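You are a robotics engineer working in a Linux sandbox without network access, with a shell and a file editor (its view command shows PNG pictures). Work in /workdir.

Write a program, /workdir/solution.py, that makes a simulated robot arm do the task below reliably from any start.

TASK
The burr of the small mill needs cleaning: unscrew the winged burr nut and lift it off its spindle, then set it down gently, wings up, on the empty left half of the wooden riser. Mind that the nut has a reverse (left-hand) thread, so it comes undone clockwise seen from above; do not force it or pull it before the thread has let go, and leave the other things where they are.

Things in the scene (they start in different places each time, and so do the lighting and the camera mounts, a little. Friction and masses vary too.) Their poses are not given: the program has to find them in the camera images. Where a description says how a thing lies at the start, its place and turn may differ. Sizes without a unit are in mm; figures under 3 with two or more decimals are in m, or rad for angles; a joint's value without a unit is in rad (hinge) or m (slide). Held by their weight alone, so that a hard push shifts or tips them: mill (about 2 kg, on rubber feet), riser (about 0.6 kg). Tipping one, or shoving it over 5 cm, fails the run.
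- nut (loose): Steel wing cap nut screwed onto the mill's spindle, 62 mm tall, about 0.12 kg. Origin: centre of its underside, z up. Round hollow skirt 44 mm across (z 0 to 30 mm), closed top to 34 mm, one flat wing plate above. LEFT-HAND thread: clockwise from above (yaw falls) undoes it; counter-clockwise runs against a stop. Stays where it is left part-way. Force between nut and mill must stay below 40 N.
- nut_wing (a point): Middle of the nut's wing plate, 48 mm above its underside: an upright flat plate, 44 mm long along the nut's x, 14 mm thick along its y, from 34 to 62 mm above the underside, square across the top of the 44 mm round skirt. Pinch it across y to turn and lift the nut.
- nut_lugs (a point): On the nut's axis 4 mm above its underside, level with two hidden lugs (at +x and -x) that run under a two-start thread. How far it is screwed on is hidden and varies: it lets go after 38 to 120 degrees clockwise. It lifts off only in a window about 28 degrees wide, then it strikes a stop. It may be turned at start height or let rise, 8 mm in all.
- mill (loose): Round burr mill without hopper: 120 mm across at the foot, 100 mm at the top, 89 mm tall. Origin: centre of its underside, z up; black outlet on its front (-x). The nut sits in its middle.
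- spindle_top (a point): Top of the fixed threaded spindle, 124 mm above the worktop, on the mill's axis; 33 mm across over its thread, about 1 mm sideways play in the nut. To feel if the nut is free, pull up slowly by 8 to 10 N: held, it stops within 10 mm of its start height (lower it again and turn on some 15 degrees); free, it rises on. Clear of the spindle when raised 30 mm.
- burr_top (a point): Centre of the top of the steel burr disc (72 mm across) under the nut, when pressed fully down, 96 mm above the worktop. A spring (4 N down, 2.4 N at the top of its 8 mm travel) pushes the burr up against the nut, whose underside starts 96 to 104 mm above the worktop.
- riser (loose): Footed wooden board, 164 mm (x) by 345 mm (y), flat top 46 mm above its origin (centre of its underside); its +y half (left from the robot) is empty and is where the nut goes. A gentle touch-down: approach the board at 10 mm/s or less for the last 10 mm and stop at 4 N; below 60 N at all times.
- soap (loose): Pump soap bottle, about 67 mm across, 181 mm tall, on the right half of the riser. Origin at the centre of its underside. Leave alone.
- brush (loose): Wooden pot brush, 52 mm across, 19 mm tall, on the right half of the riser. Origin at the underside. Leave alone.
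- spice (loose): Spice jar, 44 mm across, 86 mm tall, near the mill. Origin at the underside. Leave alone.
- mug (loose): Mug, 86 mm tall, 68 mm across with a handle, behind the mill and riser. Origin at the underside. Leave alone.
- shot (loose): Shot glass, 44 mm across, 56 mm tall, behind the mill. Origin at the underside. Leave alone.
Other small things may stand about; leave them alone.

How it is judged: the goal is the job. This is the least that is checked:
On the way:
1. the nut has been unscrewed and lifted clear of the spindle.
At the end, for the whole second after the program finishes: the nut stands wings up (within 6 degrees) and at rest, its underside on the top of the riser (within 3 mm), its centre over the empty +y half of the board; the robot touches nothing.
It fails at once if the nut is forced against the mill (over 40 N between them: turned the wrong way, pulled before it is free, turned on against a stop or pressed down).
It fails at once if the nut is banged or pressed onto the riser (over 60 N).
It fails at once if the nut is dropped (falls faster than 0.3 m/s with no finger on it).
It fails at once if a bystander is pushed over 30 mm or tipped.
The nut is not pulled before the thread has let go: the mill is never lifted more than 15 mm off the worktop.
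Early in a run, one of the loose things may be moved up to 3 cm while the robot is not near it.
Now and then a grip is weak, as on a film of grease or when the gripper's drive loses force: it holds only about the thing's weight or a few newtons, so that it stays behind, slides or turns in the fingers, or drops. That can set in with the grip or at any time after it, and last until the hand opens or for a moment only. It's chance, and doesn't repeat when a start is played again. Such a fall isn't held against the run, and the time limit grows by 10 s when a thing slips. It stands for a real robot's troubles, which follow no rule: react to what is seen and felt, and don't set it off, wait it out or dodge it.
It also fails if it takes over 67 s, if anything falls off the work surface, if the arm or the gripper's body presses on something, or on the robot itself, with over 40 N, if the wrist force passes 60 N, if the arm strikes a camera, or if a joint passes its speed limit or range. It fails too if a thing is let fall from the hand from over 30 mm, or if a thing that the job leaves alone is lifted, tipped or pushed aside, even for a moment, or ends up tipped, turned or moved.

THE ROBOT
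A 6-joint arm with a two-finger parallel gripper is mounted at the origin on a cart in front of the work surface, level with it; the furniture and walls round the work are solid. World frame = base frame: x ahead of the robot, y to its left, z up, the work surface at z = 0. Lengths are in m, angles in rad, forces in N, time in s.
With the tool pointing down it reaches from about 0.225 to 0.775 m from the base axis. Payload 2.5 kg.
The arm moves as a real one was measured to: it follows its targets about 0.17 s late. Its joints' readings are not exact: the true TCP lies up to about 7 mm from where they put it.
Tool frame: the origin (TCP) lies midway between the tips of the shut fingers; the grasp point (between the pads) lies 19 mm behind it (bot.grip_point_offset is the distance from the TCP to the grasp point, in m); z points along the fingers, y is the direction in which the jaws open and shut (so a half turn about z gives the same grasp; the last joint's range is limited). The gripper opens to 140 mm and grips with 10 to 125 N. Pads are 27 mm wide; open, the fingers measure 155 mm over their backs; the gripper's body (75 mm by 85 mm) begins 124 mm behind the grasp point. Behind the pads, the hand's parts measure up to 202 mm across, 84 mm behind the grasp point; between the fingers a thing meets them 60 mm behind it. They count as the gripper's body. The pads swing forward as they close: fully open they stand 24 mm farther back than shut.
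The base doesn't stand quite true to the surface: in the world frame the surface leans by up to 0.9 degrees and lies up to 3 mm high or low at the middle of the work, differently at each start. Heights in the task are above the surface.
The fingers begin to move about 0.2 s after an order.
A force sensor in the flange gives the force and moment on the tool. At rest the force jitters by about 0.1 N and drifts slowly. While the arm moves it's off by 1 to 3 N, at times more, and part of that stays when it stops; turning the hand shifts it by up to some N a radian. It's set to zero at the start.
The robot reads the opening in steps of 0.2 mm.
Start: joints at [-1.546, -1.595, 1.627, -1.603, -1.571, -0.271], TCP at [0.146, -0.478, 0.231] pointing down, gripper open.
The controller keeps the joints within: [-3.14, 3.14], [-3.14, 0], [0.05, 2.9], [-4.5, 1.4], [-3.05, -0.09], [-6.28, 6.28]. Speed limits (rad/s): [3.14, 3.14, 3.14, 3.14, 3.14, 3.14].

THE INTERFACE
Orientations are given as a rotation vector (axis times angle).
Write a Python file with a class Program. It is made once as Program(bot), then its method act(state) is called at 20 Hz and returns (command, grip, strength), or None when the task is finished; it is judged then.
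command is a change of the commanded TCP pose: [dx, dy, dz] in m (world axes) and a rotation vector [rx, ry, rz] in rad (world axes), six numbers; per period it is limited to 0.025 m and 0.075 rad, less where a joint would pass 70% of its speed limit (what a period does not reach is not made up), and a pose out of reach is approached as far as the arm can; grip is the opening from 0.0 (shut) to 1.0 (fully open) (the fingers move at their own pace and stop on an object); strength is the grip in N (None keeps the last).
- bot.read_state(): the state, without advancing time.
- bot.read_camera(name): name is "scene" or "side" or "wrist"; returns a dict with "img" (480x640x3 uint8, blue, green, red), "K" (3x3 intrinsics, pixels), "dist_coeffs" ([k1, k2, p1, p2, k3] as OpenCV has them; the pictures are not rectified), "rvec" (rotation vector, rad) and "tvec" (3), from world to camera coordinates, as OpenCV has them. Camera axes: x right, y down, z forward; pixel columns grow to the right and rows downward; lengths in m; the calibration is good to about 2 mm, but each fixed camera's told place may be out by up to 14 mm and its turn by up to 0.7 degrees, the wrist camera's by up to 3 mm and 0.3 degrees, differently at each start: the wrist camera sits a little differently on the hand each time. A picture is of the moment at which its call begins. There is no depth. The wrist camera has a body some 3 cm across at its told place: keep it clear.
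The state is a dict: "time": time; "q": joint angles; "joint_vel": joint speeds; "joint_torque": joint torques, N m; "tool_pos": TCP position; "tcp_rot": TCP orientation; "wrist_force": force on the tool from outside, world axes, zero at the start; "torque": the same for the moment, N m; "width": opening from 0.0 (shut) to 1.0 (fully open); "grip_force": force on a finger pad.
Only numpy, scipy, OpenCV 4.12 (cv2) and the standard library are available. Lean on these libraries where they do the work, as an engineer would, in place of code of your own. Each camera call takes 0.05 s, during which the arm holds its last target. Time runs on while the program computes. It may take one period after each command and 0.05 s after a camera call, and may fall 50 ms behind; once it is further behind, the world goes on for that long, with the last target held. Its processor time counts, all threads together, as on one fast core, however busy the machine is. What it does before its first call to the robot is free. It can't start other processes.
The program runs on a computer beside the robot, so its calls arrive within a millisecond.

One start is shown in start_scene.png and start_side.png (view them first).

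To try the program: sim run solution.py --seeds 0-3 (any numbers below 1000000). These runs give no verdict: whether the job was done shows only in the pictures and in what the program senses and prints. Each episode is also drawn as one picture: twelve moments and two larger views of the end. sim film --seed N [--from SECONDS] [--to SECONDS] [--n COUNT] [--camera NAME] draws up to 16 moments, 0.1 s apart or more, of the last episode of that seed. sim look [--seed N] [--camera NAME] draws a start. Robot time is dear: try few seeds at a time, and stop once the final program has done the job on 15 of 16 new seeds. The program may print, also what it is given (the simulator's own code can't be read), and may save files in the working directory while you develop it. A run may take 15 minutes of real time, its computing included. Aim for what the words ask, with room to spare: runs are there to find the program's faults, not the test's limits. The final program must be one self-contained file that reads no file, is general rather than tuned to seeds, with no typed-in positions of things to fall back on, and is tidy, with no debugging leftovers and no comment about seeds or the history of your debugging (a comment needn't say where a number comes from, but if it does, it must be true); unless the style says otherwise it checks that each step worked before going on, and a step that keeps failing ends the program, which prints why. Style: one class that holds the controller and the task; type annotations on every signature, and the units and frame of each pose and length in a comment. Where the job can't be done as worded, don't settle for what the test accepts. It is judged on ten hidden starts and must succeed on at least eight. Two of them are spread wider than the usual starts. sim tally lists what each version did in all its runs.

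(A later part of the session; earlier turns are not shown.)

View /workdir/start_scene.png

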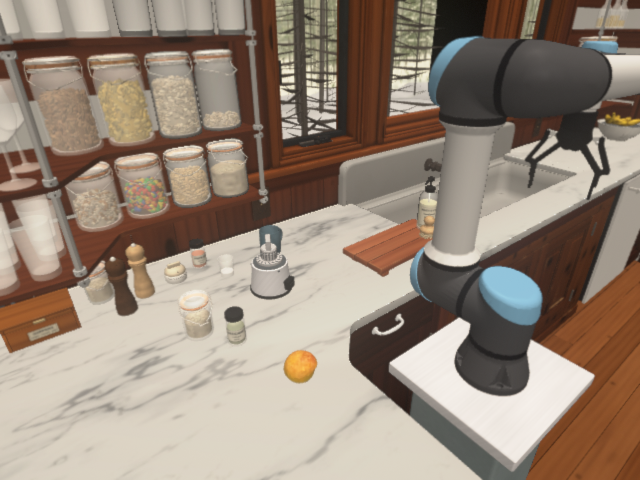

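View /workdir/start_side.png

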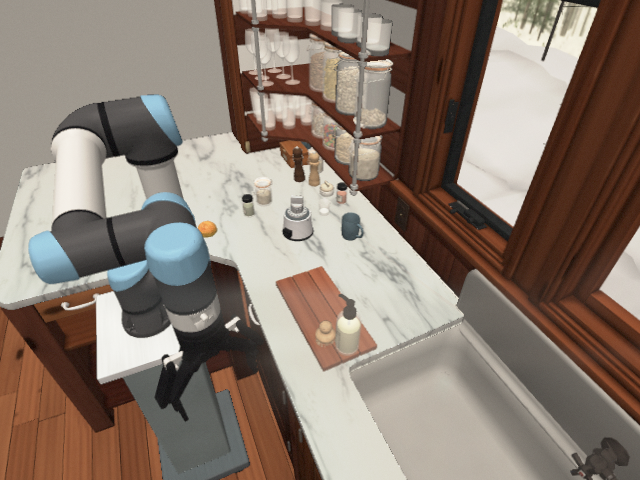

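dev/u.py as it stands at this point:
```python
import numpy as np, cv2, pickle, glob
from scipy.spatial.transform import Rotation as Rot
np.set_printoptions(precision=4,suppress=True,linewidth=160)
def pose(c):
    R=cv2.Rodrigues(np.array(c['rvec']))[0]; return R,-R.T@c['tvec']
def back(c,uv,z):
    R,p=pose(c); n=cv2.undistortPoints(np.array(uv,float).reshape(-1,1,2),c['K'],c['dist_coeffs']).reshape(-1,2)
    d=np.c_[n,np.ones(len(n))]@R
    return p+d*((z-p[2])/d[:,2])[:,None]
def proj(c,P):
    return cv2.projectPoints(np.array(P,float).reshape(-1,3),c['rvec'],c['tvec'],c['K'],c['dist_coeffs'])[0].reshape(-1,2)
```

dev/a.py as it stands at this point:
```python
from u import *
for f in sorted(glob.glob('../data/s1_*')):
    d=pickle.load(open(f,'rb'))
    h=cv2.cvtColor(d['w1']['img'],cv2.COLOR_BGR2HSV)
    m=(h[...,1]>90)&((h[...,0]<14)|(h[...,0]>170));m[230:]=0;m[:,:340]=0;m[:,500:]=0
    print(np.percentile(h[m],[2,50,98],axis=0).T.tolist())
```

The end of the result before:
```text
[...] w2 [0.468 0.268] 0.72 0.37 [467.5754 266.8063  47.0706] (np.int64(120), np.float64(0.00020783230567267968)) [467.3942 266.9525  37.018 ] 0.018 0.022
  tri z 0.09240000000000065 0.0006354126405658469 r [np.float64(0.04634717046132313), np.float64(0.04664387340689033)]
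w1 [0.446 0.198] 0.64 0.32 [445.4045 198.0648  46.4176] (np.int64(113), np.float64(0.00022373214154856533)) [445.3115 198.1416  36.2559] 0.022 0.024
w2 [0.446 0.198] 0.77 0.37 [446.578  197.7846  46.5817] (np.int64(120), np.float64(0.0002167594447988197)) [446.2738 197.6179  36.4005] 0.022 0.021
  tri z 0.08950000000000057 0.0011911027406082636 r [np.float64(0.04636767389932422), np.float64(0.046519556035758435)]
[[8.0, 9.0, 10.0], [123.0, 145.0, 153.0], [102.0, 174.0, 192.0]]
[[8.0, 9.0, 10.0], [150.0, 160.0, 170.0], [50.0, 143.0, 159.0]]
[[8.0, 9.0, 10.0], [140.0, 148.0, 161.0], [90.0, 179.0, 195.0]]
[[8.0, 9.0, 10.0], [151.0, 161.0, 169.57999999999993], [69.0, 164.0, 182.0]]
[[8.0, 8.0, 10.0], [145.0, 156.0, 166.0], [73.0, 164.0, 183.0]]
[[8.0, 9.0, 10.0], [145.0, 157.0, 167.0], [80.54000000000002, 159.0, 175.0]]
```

```bash
cd /workdir; cat > solution.py <<'E'
from __future__ import annotations
from typing import Any, Generator, Optional
import cv2
import numpy as np
from scipy.optimize import least_squares
from scipy.spatial.transform import Rotation

DT=0.05
class Program:
    def __init__(self, bot):
        self.bot=bot; self.opening=1.0; self.strength=20.0
        self.steps=self.run()
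    def act(self,state):
        self.state=state
        try: return next(self.steps,None)
        except RuntimeError as e:
            print('stopped',e); return None
    def command(self,pos,yaw):
        d=[*(pos-self.pos),0.,0.,yaw-self.yaw]; self.pos=np.array(pos,float); self.yaw=yaw
        yield d,self.opening,self.strength
    def hold(self,T):
        for _ in range(round(T/DT)): yield from self.command(self.pos,self.yaw)
    def move(self,pos,yaw,speed=.3,rate=1.2):
        p0,y0=self.pos.copy(),self.yaw; pos=np.array(pos,float)
        n=int(np.ceil(max(1.5*np.linalg.norm(pos-p0)/speed,1.5*abs(yaw-y0)/rate,.3)/DT))
        for u in np.arange(1,n+1)/n:
            u=u*u*(3-2*u)
            yield from self.command(p0+(pos-p0)*u,y0+(yaw-y0)*u)
    def look(self):
        c=self.bot.read_camera('wrist')
        c['R']=cv2.Rodrigues(np.asarray(c['rvec']))[0]; c['eye']=-c['R'].T@c['tvec']
        c['grey']=cv2.cvtColor(c['img'],cv2.COLOR_BGR2GRAY).astype(np.float32)
        return c
    @staticmethod
    def project(c,P):
        uv=cv2.projectPoints(P.reshape(-1,3),c['rvec'],c['tvec'],c['K'],c['dist_coeffs'])[0]
        return uv.reshape(*P.shape[:-1],2).astype(np.float32)
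    @staticmethod
    def back(c,uv,z):
        n=cv2.undistortPoints(uv.reshape(-1,1,2).astype(float),c['K'],c['dist_coeffs']).reshape(-1,2)
        d=np.c_[n,np.ones(len(n))]@c['R']
        return (c['eye']+d*((z-c['eye'][2])/d[:,2:]))[:,:2]
    @staticmethod
    def plan(c,img,org,z,size,res):
        R=c['R'];H=np.c_[R[:,0]*res,R[:,1]*res,R@np.r_[org,z]+c['tvec']]
        m=cv2.initUndistortRectifyMap(c['K'],c['dist_coeffs'],np.linalg.inv(H),np.eye(3),size,cv2.CV_32FC1)
        return cv2.remap(img,*m,cv2.INTER_LINEAR)
    def spot_mill(self,c):
        org=np.array([.2,-.3]);res=.002
        g=self.plan(c,c['grey'],org,.089,(300,450),res)
        r=np.hypot(*np.mgrid[-26:27,-26:27])*res
        t=np.where((r>.0365)&(r<.0465),0,1).astype(np.float32);m=((r>.027)&(r<.0505)).astype(np.float32)
        s=np.nan_to_num(cv2.matchTemplate(g,t,cv2.TM_CCOEFF_NORMED,mask=m),posinf=0,neginf=0)
        _,b,_,l=cv2.minMaxLoc(s)
        return org+(np.array(l)+26)*res
    def edge(self,c,x,r,sign,span):
        a=np.linspace(0,2*np.pi,120,endpoint=False);d=np.c_[np.cos(a),np.sin(a),0*a]
        rr=r+np.arange(-span,span+1e-6,.00025)
        uv=self.project(c,x+d[:,None]*rr[None,:,None])
        p=cv2.remap(c['grey'],uv,None,cv2.INTER_CUBIC)
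        g=sign*np.gradient(cv2.GaussianBlur(p,(9,1),1.5),axis=1)
        k=g[:,1:-1].argmax(1)+1;i=np.arange(len(a))
        lo,mid,hi=g[i,k-1],g[i,k],g[i,k+1]
        ok=(mid>3)&(mid>lo)&(mid>hi)
        f=.5*(hi-lo)[ok]/(2*mid-lo-hi)[ok]
        return uv[i,k][ok]+f[:,None]*(uv[i,k+1]-uv[i,k])[ok]
    def fit_mill(self,c,xy):
        x=np.r_[xy,.089]
        for span in(.006,.002):
            uv=self.edge(c,x,.0463,1,span)
            x=least_squares(lambda x:np.linalg.norm(self.back(c,uv,x[2])-x[:2],axis=1)-.0463,x,loss='cauchy',f_scale=.0003,x_scale=.001).x
        uv=self.edge(c,x+[0,0,.011],.036,-1,.003)
        h=least_squares(lambda z:np.linalg.norm(self.back(c,uv,z[0])-x[:2],axis=1)-.036,[x[2]+.011],loss='cauchy',f_scale=.0003,x_scale=.001).x[0]
        return np.r_[x[:2],h],x[2]
    def wing_yaw(self,c,nut):
        res=.0005;n=48
        g=self.plan(c,c['grey'],nut[:2]-n*res,nut[2]+.062,(2*n+1,2*n+1),res)
        yaws=np.arange(0,180,1.);sc=[]
        for a in yaws:
            r=cv2.warpAffine(g,cv2.getRotationMatrix2D((n,n),a,1),g.shape)
            prof=r[n-22:n+23,n-30:n+31].mean(1)
            sc.append((np.diff(prof)**2).sum())
        return np.radians(yaws[np.argmax(sc)])
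    def mark(self,s): pass
    def run(self):
        self.pos=np.array(self.state['tool_pos']);R=Rotation.from_rotvec(self.state['tcp_rot']).as_matrix();self.yaw=np.arctan2(R[1,0],R[0,0])
        yield from self.move(self.pos+[.04,.03,.10],self.yaw+.2)
        yield from self.move([.47,.03,.37],0.,.45)
        yield from self.hold(.4)
        c=self.look();xy=self.spot_mill(c)
        yield from self.move([*xy,.2],0.)
        yield from self.hold(.4)
        c=self.look();a,za=self.fit_mill(c,self.spot_mill(c));w=self.wing_yaw(c,a);print('A',a,za,np.degrees(w))
        w=(w+.26)%np.pi-.26
        self.mark('spin')
        yield from self.move([*a[:2],.2],w)
        yield from self.hold(.4)
        c=self.look();b,zb=self.fit_mill(c,a[:2]);w2=self.wing_yaw(c,b);print('B',b,zb,np.degrees(w2))
        ca,cb=complex(*a[:2]),complex(*b[:2]);e=(cb-ca)/(np.exp(1j*w)-1);cc=ca-e;print('e',e*1000)
        w+=(w2-w+np.pi/2)%np.pi-np.pi/2
        h=(a[2]+b[2])/2
        self.opening=.032/.14
        self.mark('down')
        yield from self.move([cc.real,cc.imag,h+.075],w)
        yield from self.hold(.9);self.look()
        yield from self.move([cc.real,cc.imag,h+.040],w,.05)
        yield from self.hold(.4);self.look()
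        f0=self.state['wrist_force'].copy();t0=self.state['torque'][2]
        self.mark('close');self.opening=0.
        yield from self.hold(1.)
        self.strength=60.
        yield from self.hold(.5);self.look()
        def soft(dz,dy):
            f=(self.state['wrist_force']-f0)[:2];n=np.linalg.norm(f)
            v=f/max(n,1e-6)*max(n-4,0)*.0001
            yield from self.command(self.pos+[*(v*DT),dz],self.yaw+dy)
        z0=self.pos[2];free=False
        for k,ang in enumerate([30]+[15]*8):
            self.mark(f'turn{k}')
            for i in range(ang//1):
                yield from soft(0,-np.radians(1))
                if abs(self.state['torque'][2]-t0)>.6: raise RuntimeError('torque')
            for i in range(6): yield from soft(0,0)
            self.mark(f'probe{k}');self.look()
            while self.state['wrist_force'][2]-f0[2]>-7:
                yield from soft(.005*DT,0)
                if self.pos[2]>z0+.036: free=True;break
            if free: break
            self.mark('held')
            yield from self.move([*self.pos[:2],z0],self.yaw,.02)
        self.mark('free');yield from self.hold(.4);self.look()
        yield from self.move(self.pos+[0,0,.02],self.yaw);yield from self.hold(.4);self.look()
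        yield from self.move(self.pos+[0,-.12,0],self.yaw);yield from self.hold(.4);self.look()
E
cat > dev/wrap.py <<'E'

import pickle as _pk, os as _os
_Base=Program
class Program(_Base):
    def __init__(s,bot):
        s._d={'log':[],'cams':[],'marks':[]}
        class B:
            grip_point_offset=bot.grip_point_offset
            def read_state(_): return bot.read_state()
            def read_camera(_,n):
                t=bot.read_state();c=bot.read_camera(n);s._d['cams'].append(dict(c,name=n,st=t));return c
        np.set_printoptions(precision=4,suppress=True)
        super().__init__(B())
    def mark(s,m): s._d['marks'].append((s.state['time'],m))
    def act(s,st):
        try: r=super().act(st)
        except Exception:
            import traceback;print(traceback.format_exc());r=None
        s._d['log'].append(dict(st,cpos=s.pos.copy(),cyaw=s.yaw,op=s.opening))
        if r is None or st['time']>76:
            _pk.dump(s._d,open(f'/workdir/data/{TAG}_{_os.getpid()}.pkl','wb'));print('log',TAG,_os.getpid(),'t',st['time'])
            return None
        return r
E
cat > dev/go.sh <<'E'
#!/bin/bash
# go.sh tag seeds [extra file]
cd /workdir; (cat solution.py; echo "TAG='$1'"; cat ${3:-/dev/null} dev/wrap.py) > dev/t_$1.py; sim run dev/t_$1.py --seeds $2
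E
chmod +x dev/go.sh; dev/go.sh e1 2-3
```

```text
seed 2: ran (32.05 s)
  peaks (forces smoothed over 0.04 s; joint_speed as a share of its limit): {'wrist_N': 10.0, 'joint_speed': 0.37}
  printed:
    A [0.5108 0.2501 0.1038] 0.0899577330313075 98.0
    B [0.5169 0.2492 0.1035] 0.09034195331899696 98.0
    e (-3.4345710276805232-2.1535873298787673j)
    log e1 1209 t 30.7
seed 3: ran (41.45 s)
  peaks (forces smoothed over 0.04 s; joint_speed as a share of its limit): {'wrist_N': 9.78, 'joint_speed': 0.38}
  printed:
    A [0.5236 0.087  0.098 ] 0.08635380797206242 128.0
    B [0.5266 0.0874 0.098 ] 0.08794991257821028 128.0
    e (-1.4006582538866905-0.9383417568145307j)
    log e1 1211 t 40.1
seed 2 drawn, picture: /workdir/pics/film_10_2.png
seed 3 drawn, picture: /workdir/pics/film_10_3.png
2 run
```

```bash
cd /workdir/dev; python3 -c "import matplotlib" ; cat > pl.py <<'E'
from u import *
import sys
def panel(t,ys,name,marks,W=1800,H=190):
    im=np.full((H,W,3),255,np.uint8);ys=np.array(ys).reshape(len(t),-1);lo,hi=ys.min(),ys.max()+1e-9
    X=lambda t_:(60+(t_-t[0])/(t[-1]-t[0])*(W-70));Y=lambda y:H-10-(y-lo)/(hi-lo)*(H-25)
    for v in np.linspace(lo,hi,5): cv2.line(im,(60,int(Y(v))),(W,int(Y(v))),(225,)*3);cv2.putText(im,f'{v:.2f}',(0,int(Y(v))+4),0,.4,0)
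    for s in range(int(t[0])+1,int(t[-1])+1): cv2.putText(im,str(s),(int(X(s)),H-1),0,.35,0)
    for m,n in marks:
        if t[0]<=m<=t[-1]: cv2.line(im,(int(X(m)),0),(int(X(m)),H),(200,)*3);cv2.putText(im,n,(int(X(m)),22),0,.35,0)
    for i in range(ys.shape[1]): cv2.polylines(im,[np.c_[X(t),Y(ys[:,i])].astype(np.int32)],False,[(0,0,255),(0,160,0),(255,0,0)][i],1,cv2.LINE_AA)
    cv2.putText(im,name,(70,10),0,.45,0);return im
d=pickle.load(open(f'../data/{sys.argv[1]}.pkl','rb'));t0=float(sys.argv[2]);t1=float(sys.argv[3])
L=[s for s in d['log'] if t0<=s['time']<=t1];g=lambda k:np.array([s[k] for s in L]);t=g('time');M=d['marks']
cv2.imwrite('../pics/'+(sys.argv[4] if len(sys.argv)>4 else 'a')+'.png',np.vstack([panel(t,g('wrist_force'),'F',M,H=300),panel(t,g('torque'),'T',M),panel(t,np.c_[g('cpos')[:,2],g('tool_pos')[:,2]]*1000,'z',M),panel(t,(g('cpos')-g('cpos')[0])[:,:2]*1000,'xy',M,H=130),panel(t,np.degrees(g('cyaw')),'yaw',M,H=130),panel(t,np.minimum(g('width')*140,20),'w',M,H=110),panel(t,g('grip_force'),'grip',M,H=110)]))
E
python3 pl.py e1_1209 7 99 a;python3 pl.py e1_1211 7 99 b; cat > cams.py <<'E'
from u import *
import sys
d=pickle.load(open(f'../data/{sys.argv[1]}.pkl','rb'));C=d['cams']
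idx=eval(sys.argv[2]) if len(sys.argv)>2 else range(len(C))
ims=[]
for i in idx:
    im=C[i]['img'];im=cv2.resize(im[120:400,180:460],None,fx=1.5,fy=1.5,interpolation=cv2.INTER_CUBIC);cv2.putText(im,f"{i} t={C[i]['st']['time']:.1f}",(5,20),0,.6,(0,0,255),2);ims.append(im)
while len(ims)%4: ims.append(ims[0]*0)
cv2.imwrite('../pics/c.png',np.vstack([np.hstack(ims[i:i+4]) for i in range(0,len(ims),4)]))
E
python3 cams.py e1_1211
```

View /workdir/pics/a.png

View /workdir/pics/b.png

View /workdir/pics/c.png

```text
Traceback (most recent call last):
  File "<string>", line 1, in <module>
    import matplotlib
ModuleNotFoundError: No module named 'matplotlib'
```

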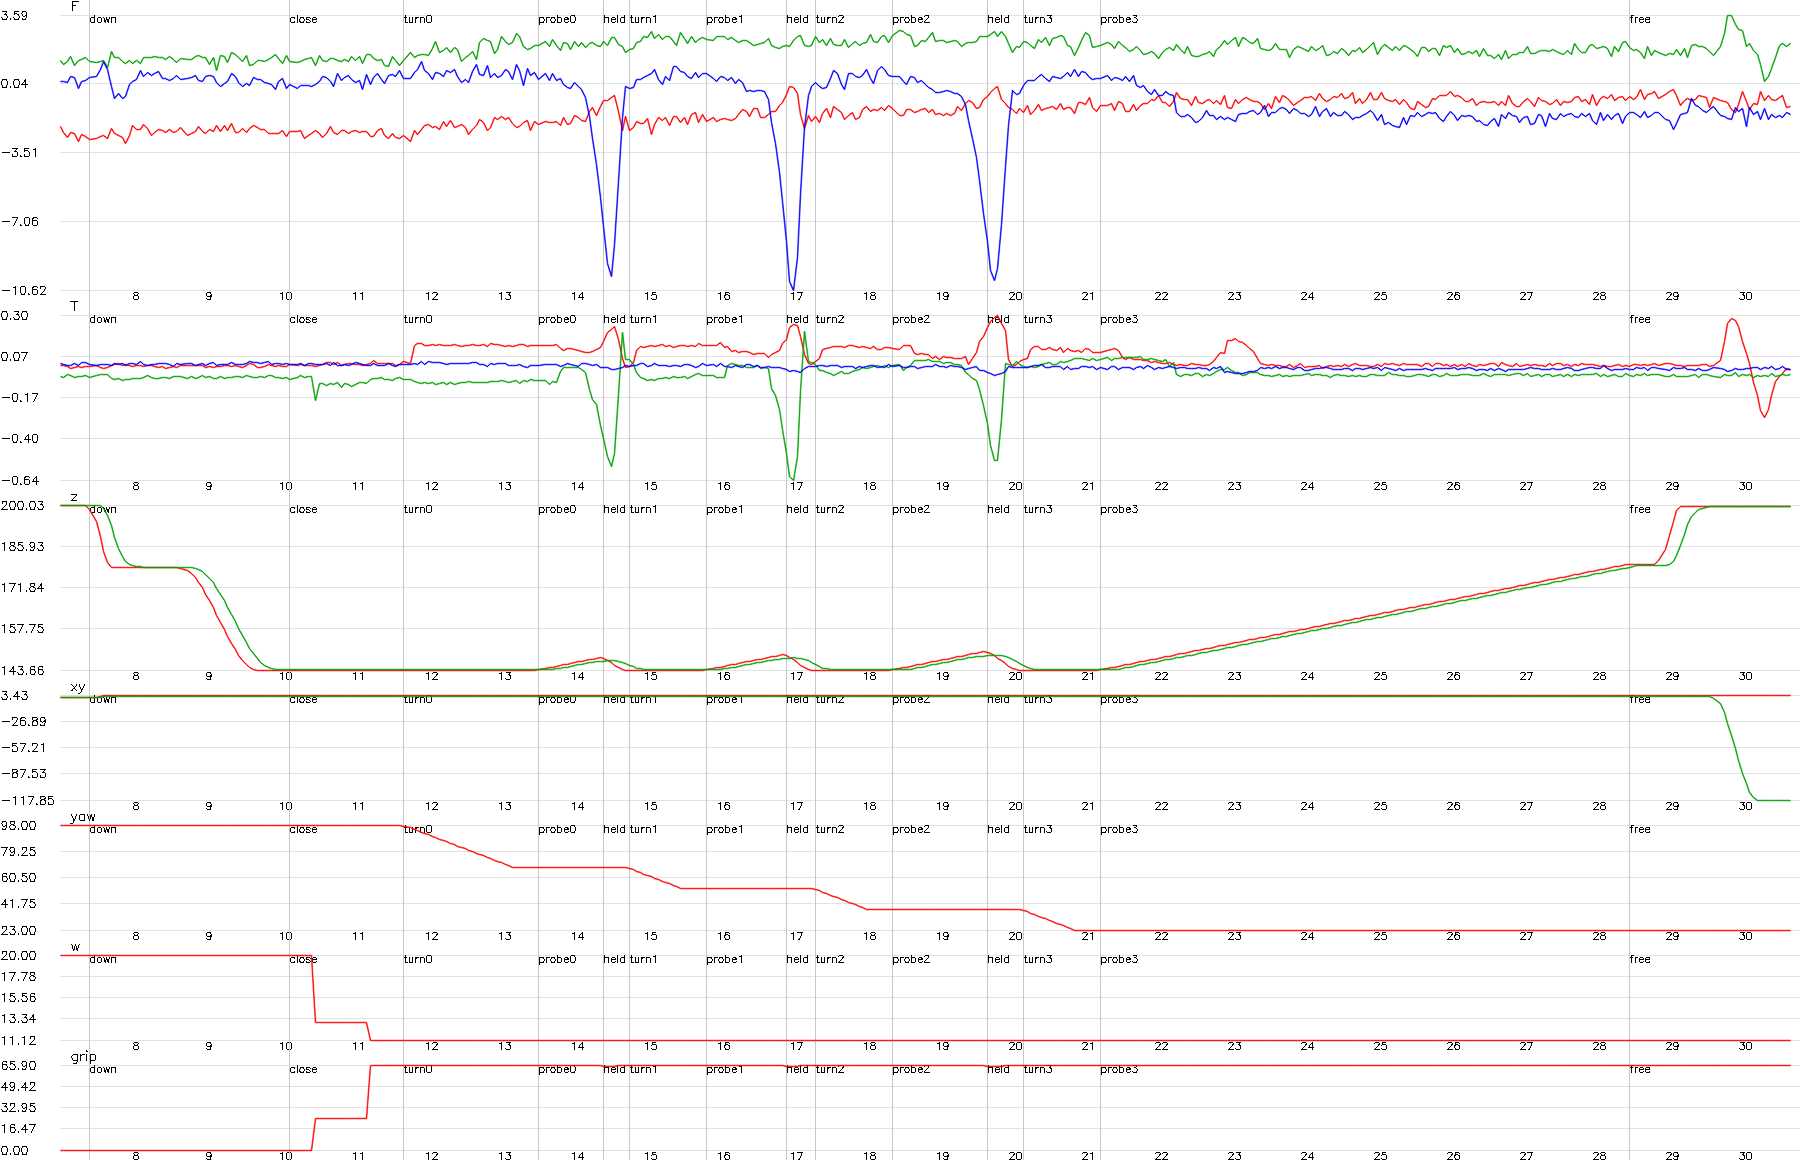

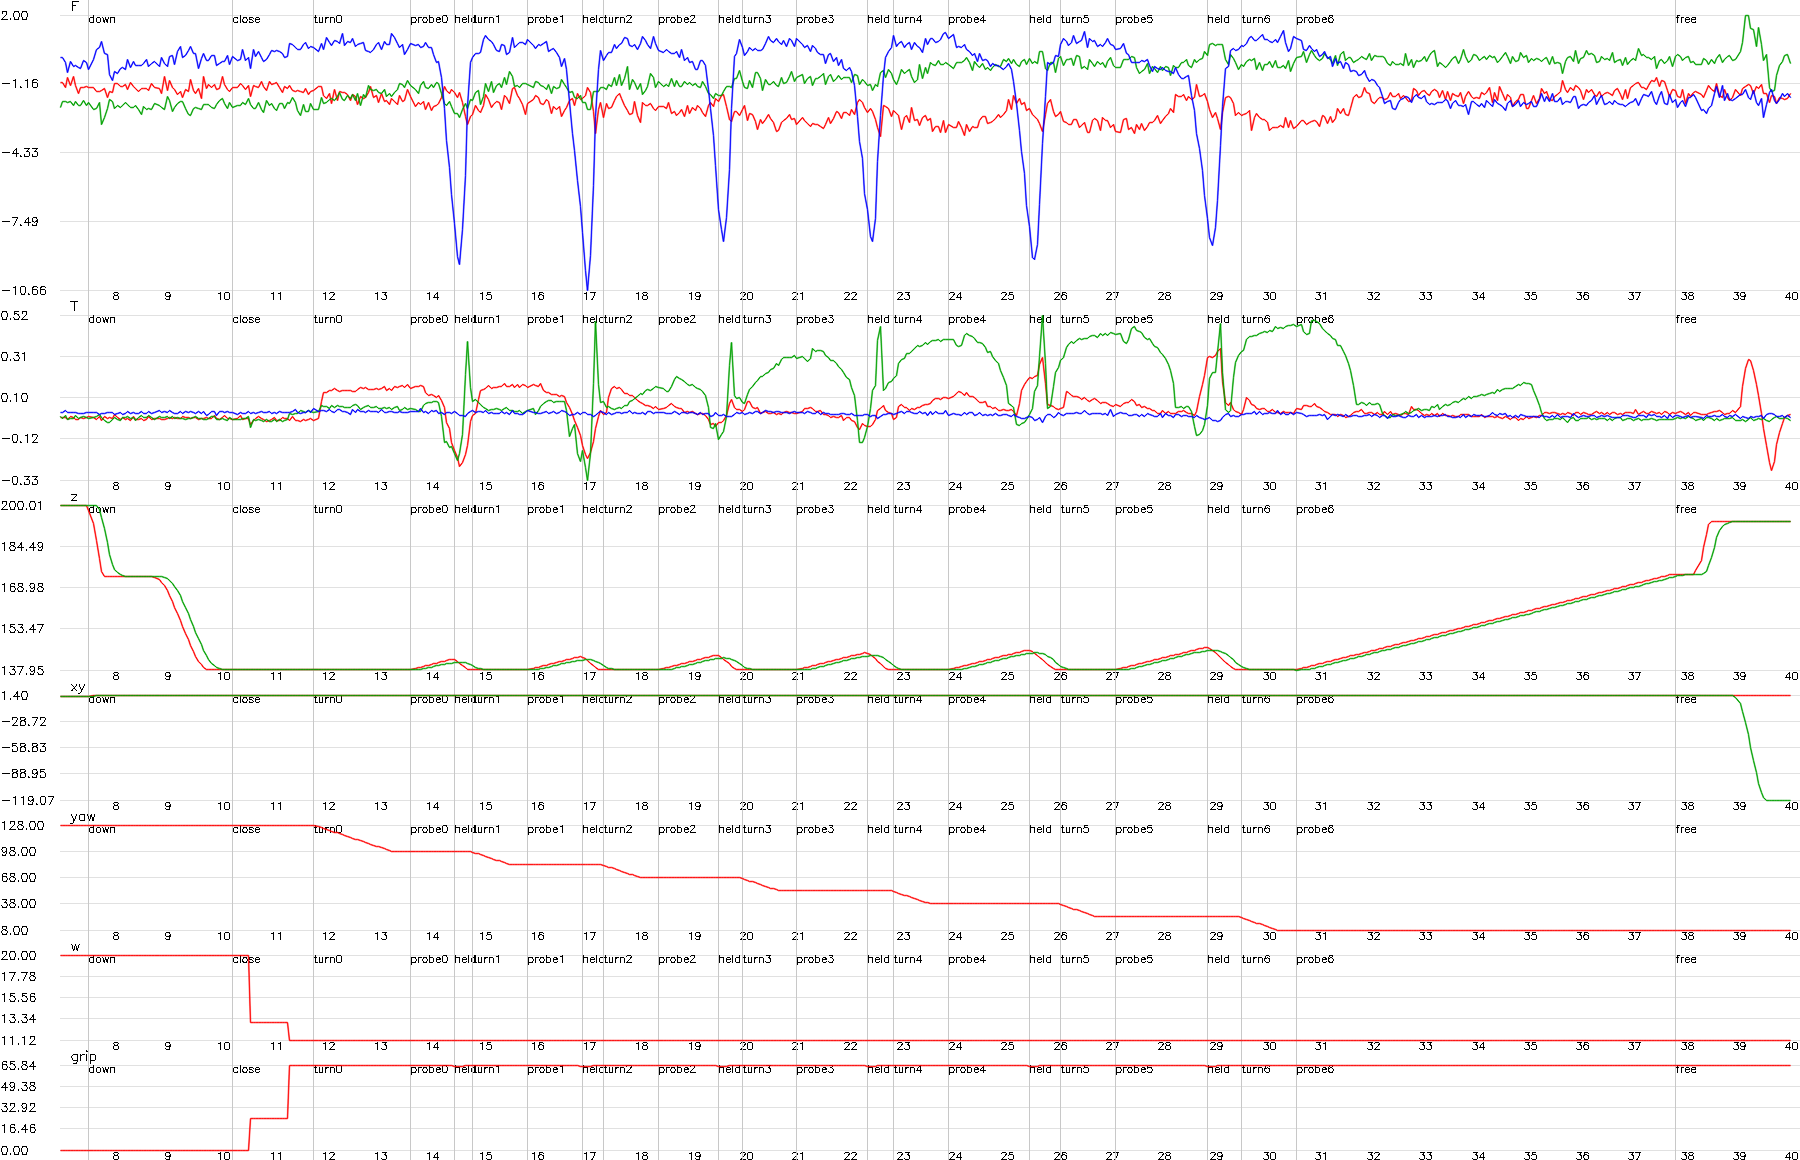

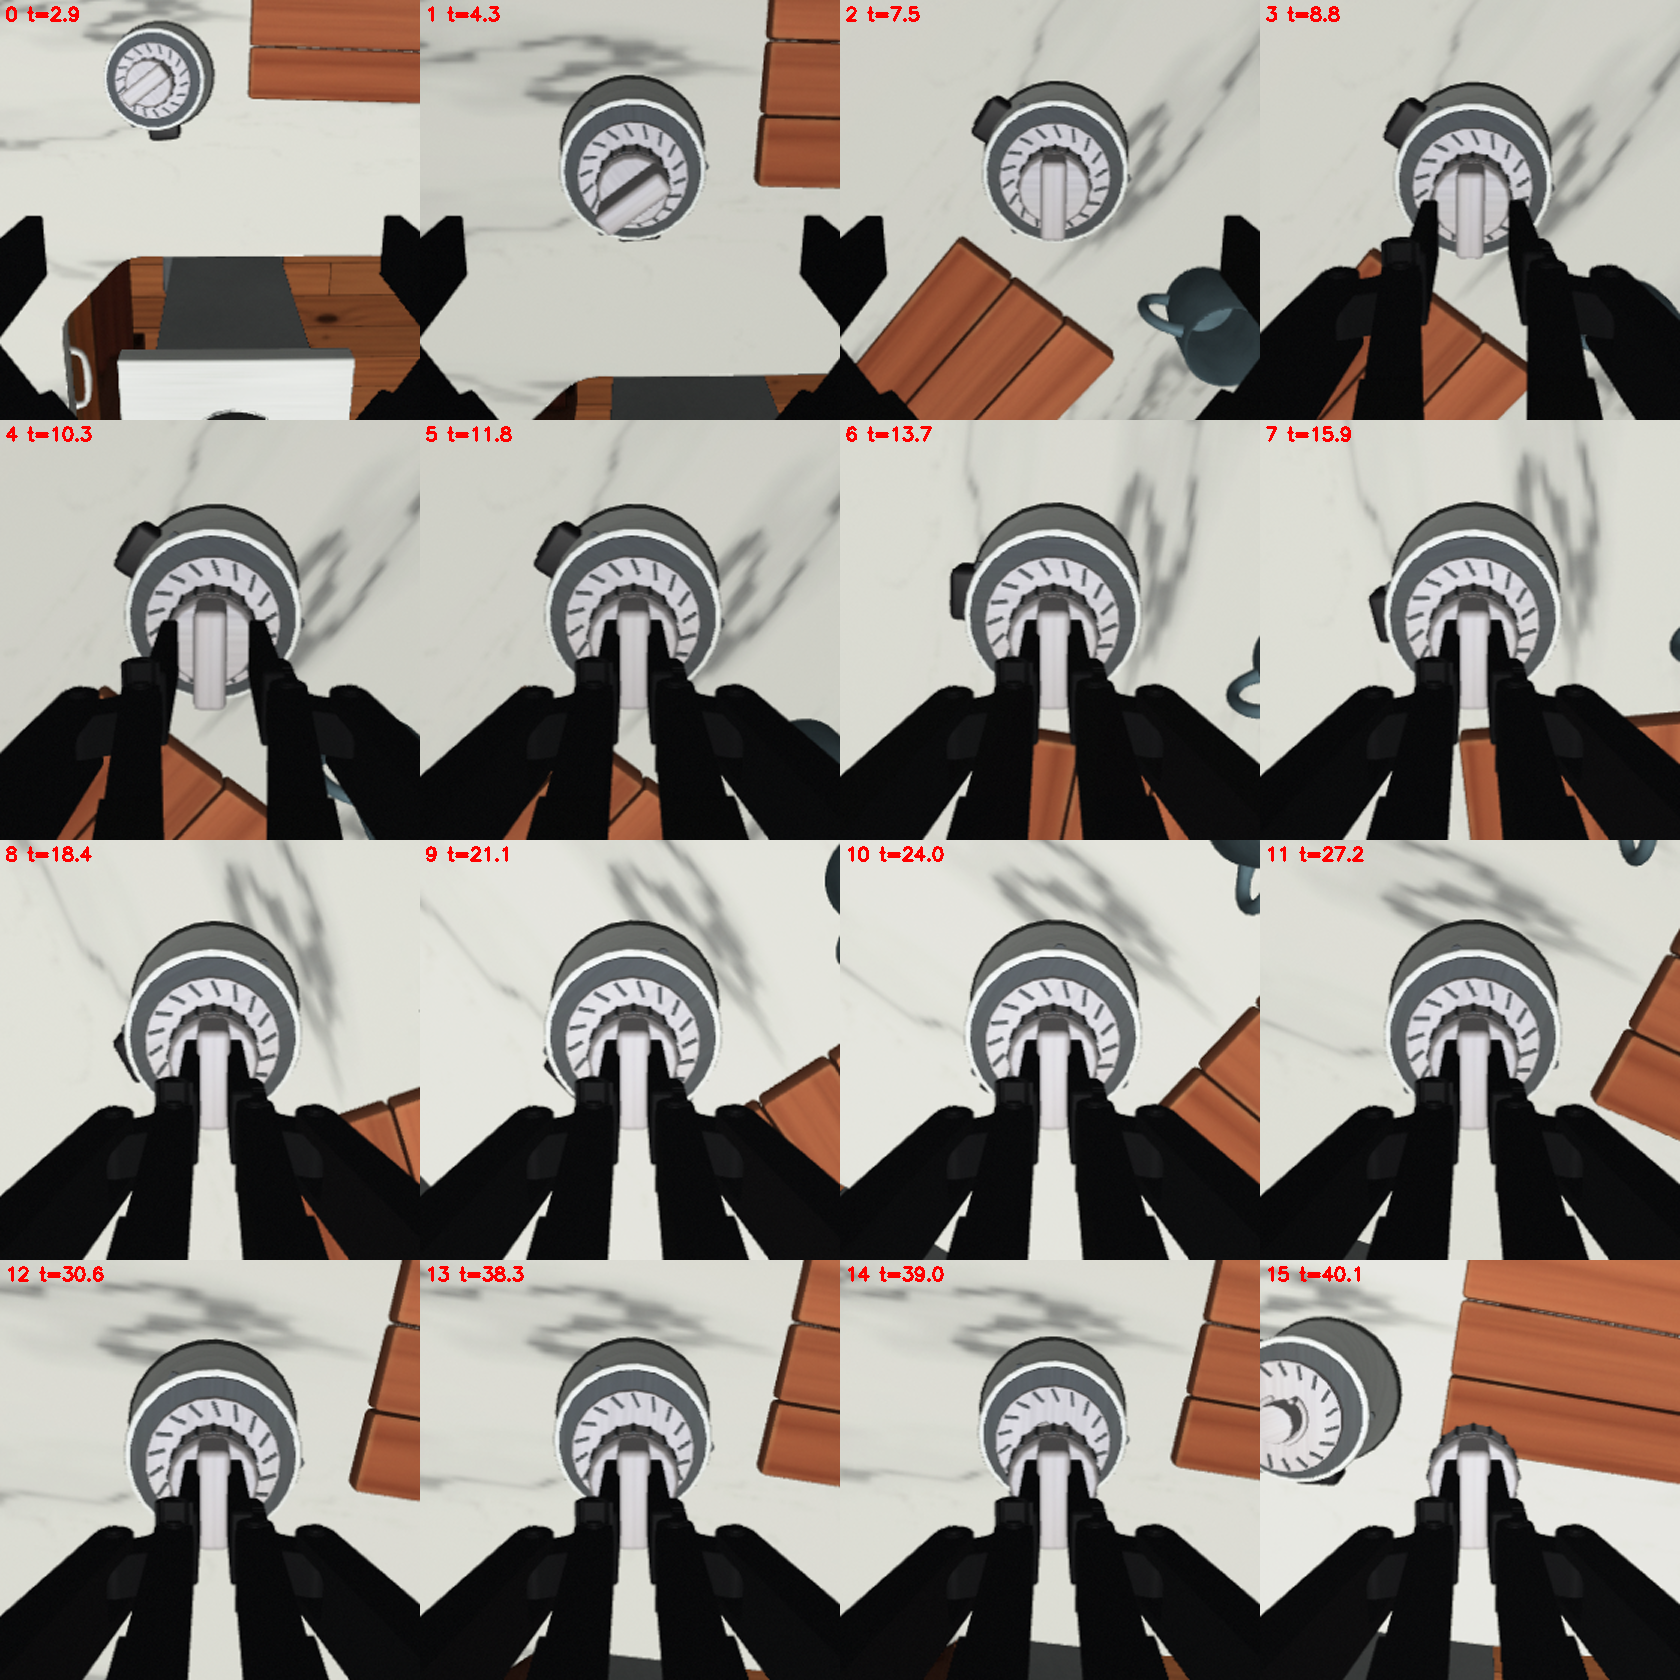

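```bash
cd /workdir/dev; cat > a.py <<'E'
from u import *
rows=[]
for f in('e1_1209','e1_1211'):
    d=pickle.load(open(f'../data/{f}.pkl','rb'));C=d['cams']
    r=[]
    for c in C[5:]:
        st=c['st'];R=Rot.from_rotvec(st['tcp_rot']).as_matrix()
        uv=proj(c,st['tool_pos']+R@[.022,0,-.022])[0]
        r.append(cv2.resize(c['img'][215:320,295:345],None,fx=3.5,fy=3.5,interpolation=cv2.INTER_NEAREST))
        g=cv2.cvtColor(c['img'],6)[222:262,318:326].mean(1)
    print(uv,g.astype(int))
    while len(r)<11:r.append(r[0]*0)
    rows.append(np.hstack(r))
    L=d['log']
    for t,m in d['marks']:
        if m=='held':
            i=[s['time'] for s in L].index(t);print([(round(s['cpos'][2]*1e3,1),round(s['tool_pos'][2]*1e3,1),round(s['wrist_force'][2],1)) for s in L[i-8:i+9:2]].__repr__().replace('np.float64',''))
    print([ (s['time'],round(s['width']*140)) for s in L if 7.3<s['time']<9][::2])
cv2.imwrite('../pics/a.png',np.vstack(rows))
E
python3 a.py
```

View /workdir/pics/a.png

```text
[320.1318 247.91  ] [199 198 199 199 199 199 199 199 199 195 147  71  63  63  62  61  67 110  84  96 119 105  78  80  81  81  82  83  83  84  84  92 133 171 179 182 185 187 188
 188]
[((146.2), (145.1), (0.1)), ((146.7), (145.6), (-0.3)), ((147.2), (146.1), (-1.7)), ((147.7), (146.4), (-4.1)), ((147.7), (146.7), (-7.3)), ((146.2), (146.8), (-9.9)), ((144.5), (146.6), (-5.0)), ((143.7), (145.9), (-0.1)), ((143.7), (144.7), (-0.1))]
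[((147.2), (146.1), (-0.3)), ((147.7), (146.6), (-0.3)), ((148.2), (147.0), (-1.9)), ((148.7), (147.4), (-4.6)), ((148.7), (147.6), (-8.1)), ((147.2), (147.8), (-10.6)), ((145.3), (147.5), (-5.7)), ((143.9), (146.8), (-0.6)), ((143.7), (145.4), (0.1))]
[((148.2), (147.1), (-0.5)), ((148.7), (147.6), (-1.1)), ((149.2), (148.0), (-2.8)), ((149.7), (148.3), (-5.0)), ((149.7), (148.6), (-8.1)), ((148.6), (148.8), (-10.1)), ((146.8), (148.6), (-7.2)), ((145.0), (147.9), (-2.1)), ((143.8), (146.7), (-0.5))]
[(7.35, 140), (7.5, 140), (7.6, 140), (7.7, 130), (7.8, 105), (7.9, 80), (8.0, 55), (8.1, 33), (8.2, 32), (8.3, 32), (8.4, 32), (8.5, 32), (8.6, 32), (8.75, 32), (8.85, 32), (8.95, 32)]
[320.1148 247.9145] [120 120 120 120 119 118 109  78  59  57  57  59  75 103  79 100  95  77  76  76  76  76  75  75  78 116 155 179 198 216 229 229 229 229 229 229 229 229 229
 229]
[((140.2), (139.2), (0.2)), ((140.7), (139.7), (-0.1)), ((141.2), (140.1), (-2.3)), ((141.7), (140.4), (-5.0)), ((141.7), (140.7), (-7.6)), ((140.4), (140.9), (-9.5)), ((138.8), (140.7), (-5.4)), ((138.0), (140.0), (-0.2)), ((138.0), (139.0), (0.2))]
[((141.2), (140.2), (-0.4)), ((141.7), (140.7), (-0.5)), ((142.2), (141.1), (-3.5)), ((142.7), (141.4), (-5.6)), ((142.8), (141.6), (-8.0)), ((141.4), (141.8), (-10.7)), ((139.6), (141.6), (-5.8)), ((138.2), (140.9), (-0.5)), ((138.0), (139.7), (-0.1))]
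[((141.7), (140.7), (-0.5)), ((142.2), (141.2), (-0.1)), ((142.7), (141.7), (-1.4)), ((143.2), (142.0), (-3.5)), ((143.3), (142.3), (-7.0)), ((142.0), (142.5), (-8.4)), ((140.3), (142.3), (-5.1)), ((138.7), (141.6), (0.1)), ((138.0), (140.3), (0.9))]
[((142.7), (141.6), (-0.6)), ((143.2), (142.2), (-0.6)), ((143.7), (142.6), (-2.7)), ((144.2), (142.9), (-4.6)), ((144.3), (143.2), (-6.9)), ((143.1), (143.4), (-8.4)), ((141.2), (143.3), (-4.8)), ((139.4), (142.5), (-0.8)), ((138.2), (141.2), (0.3))]
[((143.7), (142.7), (-0.3)), ((144.2), (143.2), (-1.0)), ((144.7), (143.6), (-3.3)), ((145.2), (143.9), (-5.3)), ((145.3), (144.2), (-7.8)), ((144.3), (144.4), (-9.2)), ((142.6), (144.3), (-6.7)), ((140.8), (143.7), (-1.8)), ((139.1), (142.5), (-0.3))]
[((144.7), (143.7), (-0.8)), ((145.2), (144.1), (-1.7)), ((145.7), (144.5), (-3.4)), ((146.2), (144.9), (-5.2)), ((146.3), (145.2), (-7.4)), ((145.3), (145.4), (-8.6)), ((143.7), (145.3), (-6.5)), ((141.7), (144.7), (-2.2)), ((139.9), (143.5), (-0.4))]
[(7.35, 140), (7.45, 140), (7.55, 140), (7.7, 140), (7.8, 140), (7.9, 118), (8.0, 93), (8.1, 68), (8.2, 43), (8.3, 32), (8.4, 32), (8.5, 32), (8.6, 32), (8.7, 32), (8.8, 32), (8.95, 32)]
```

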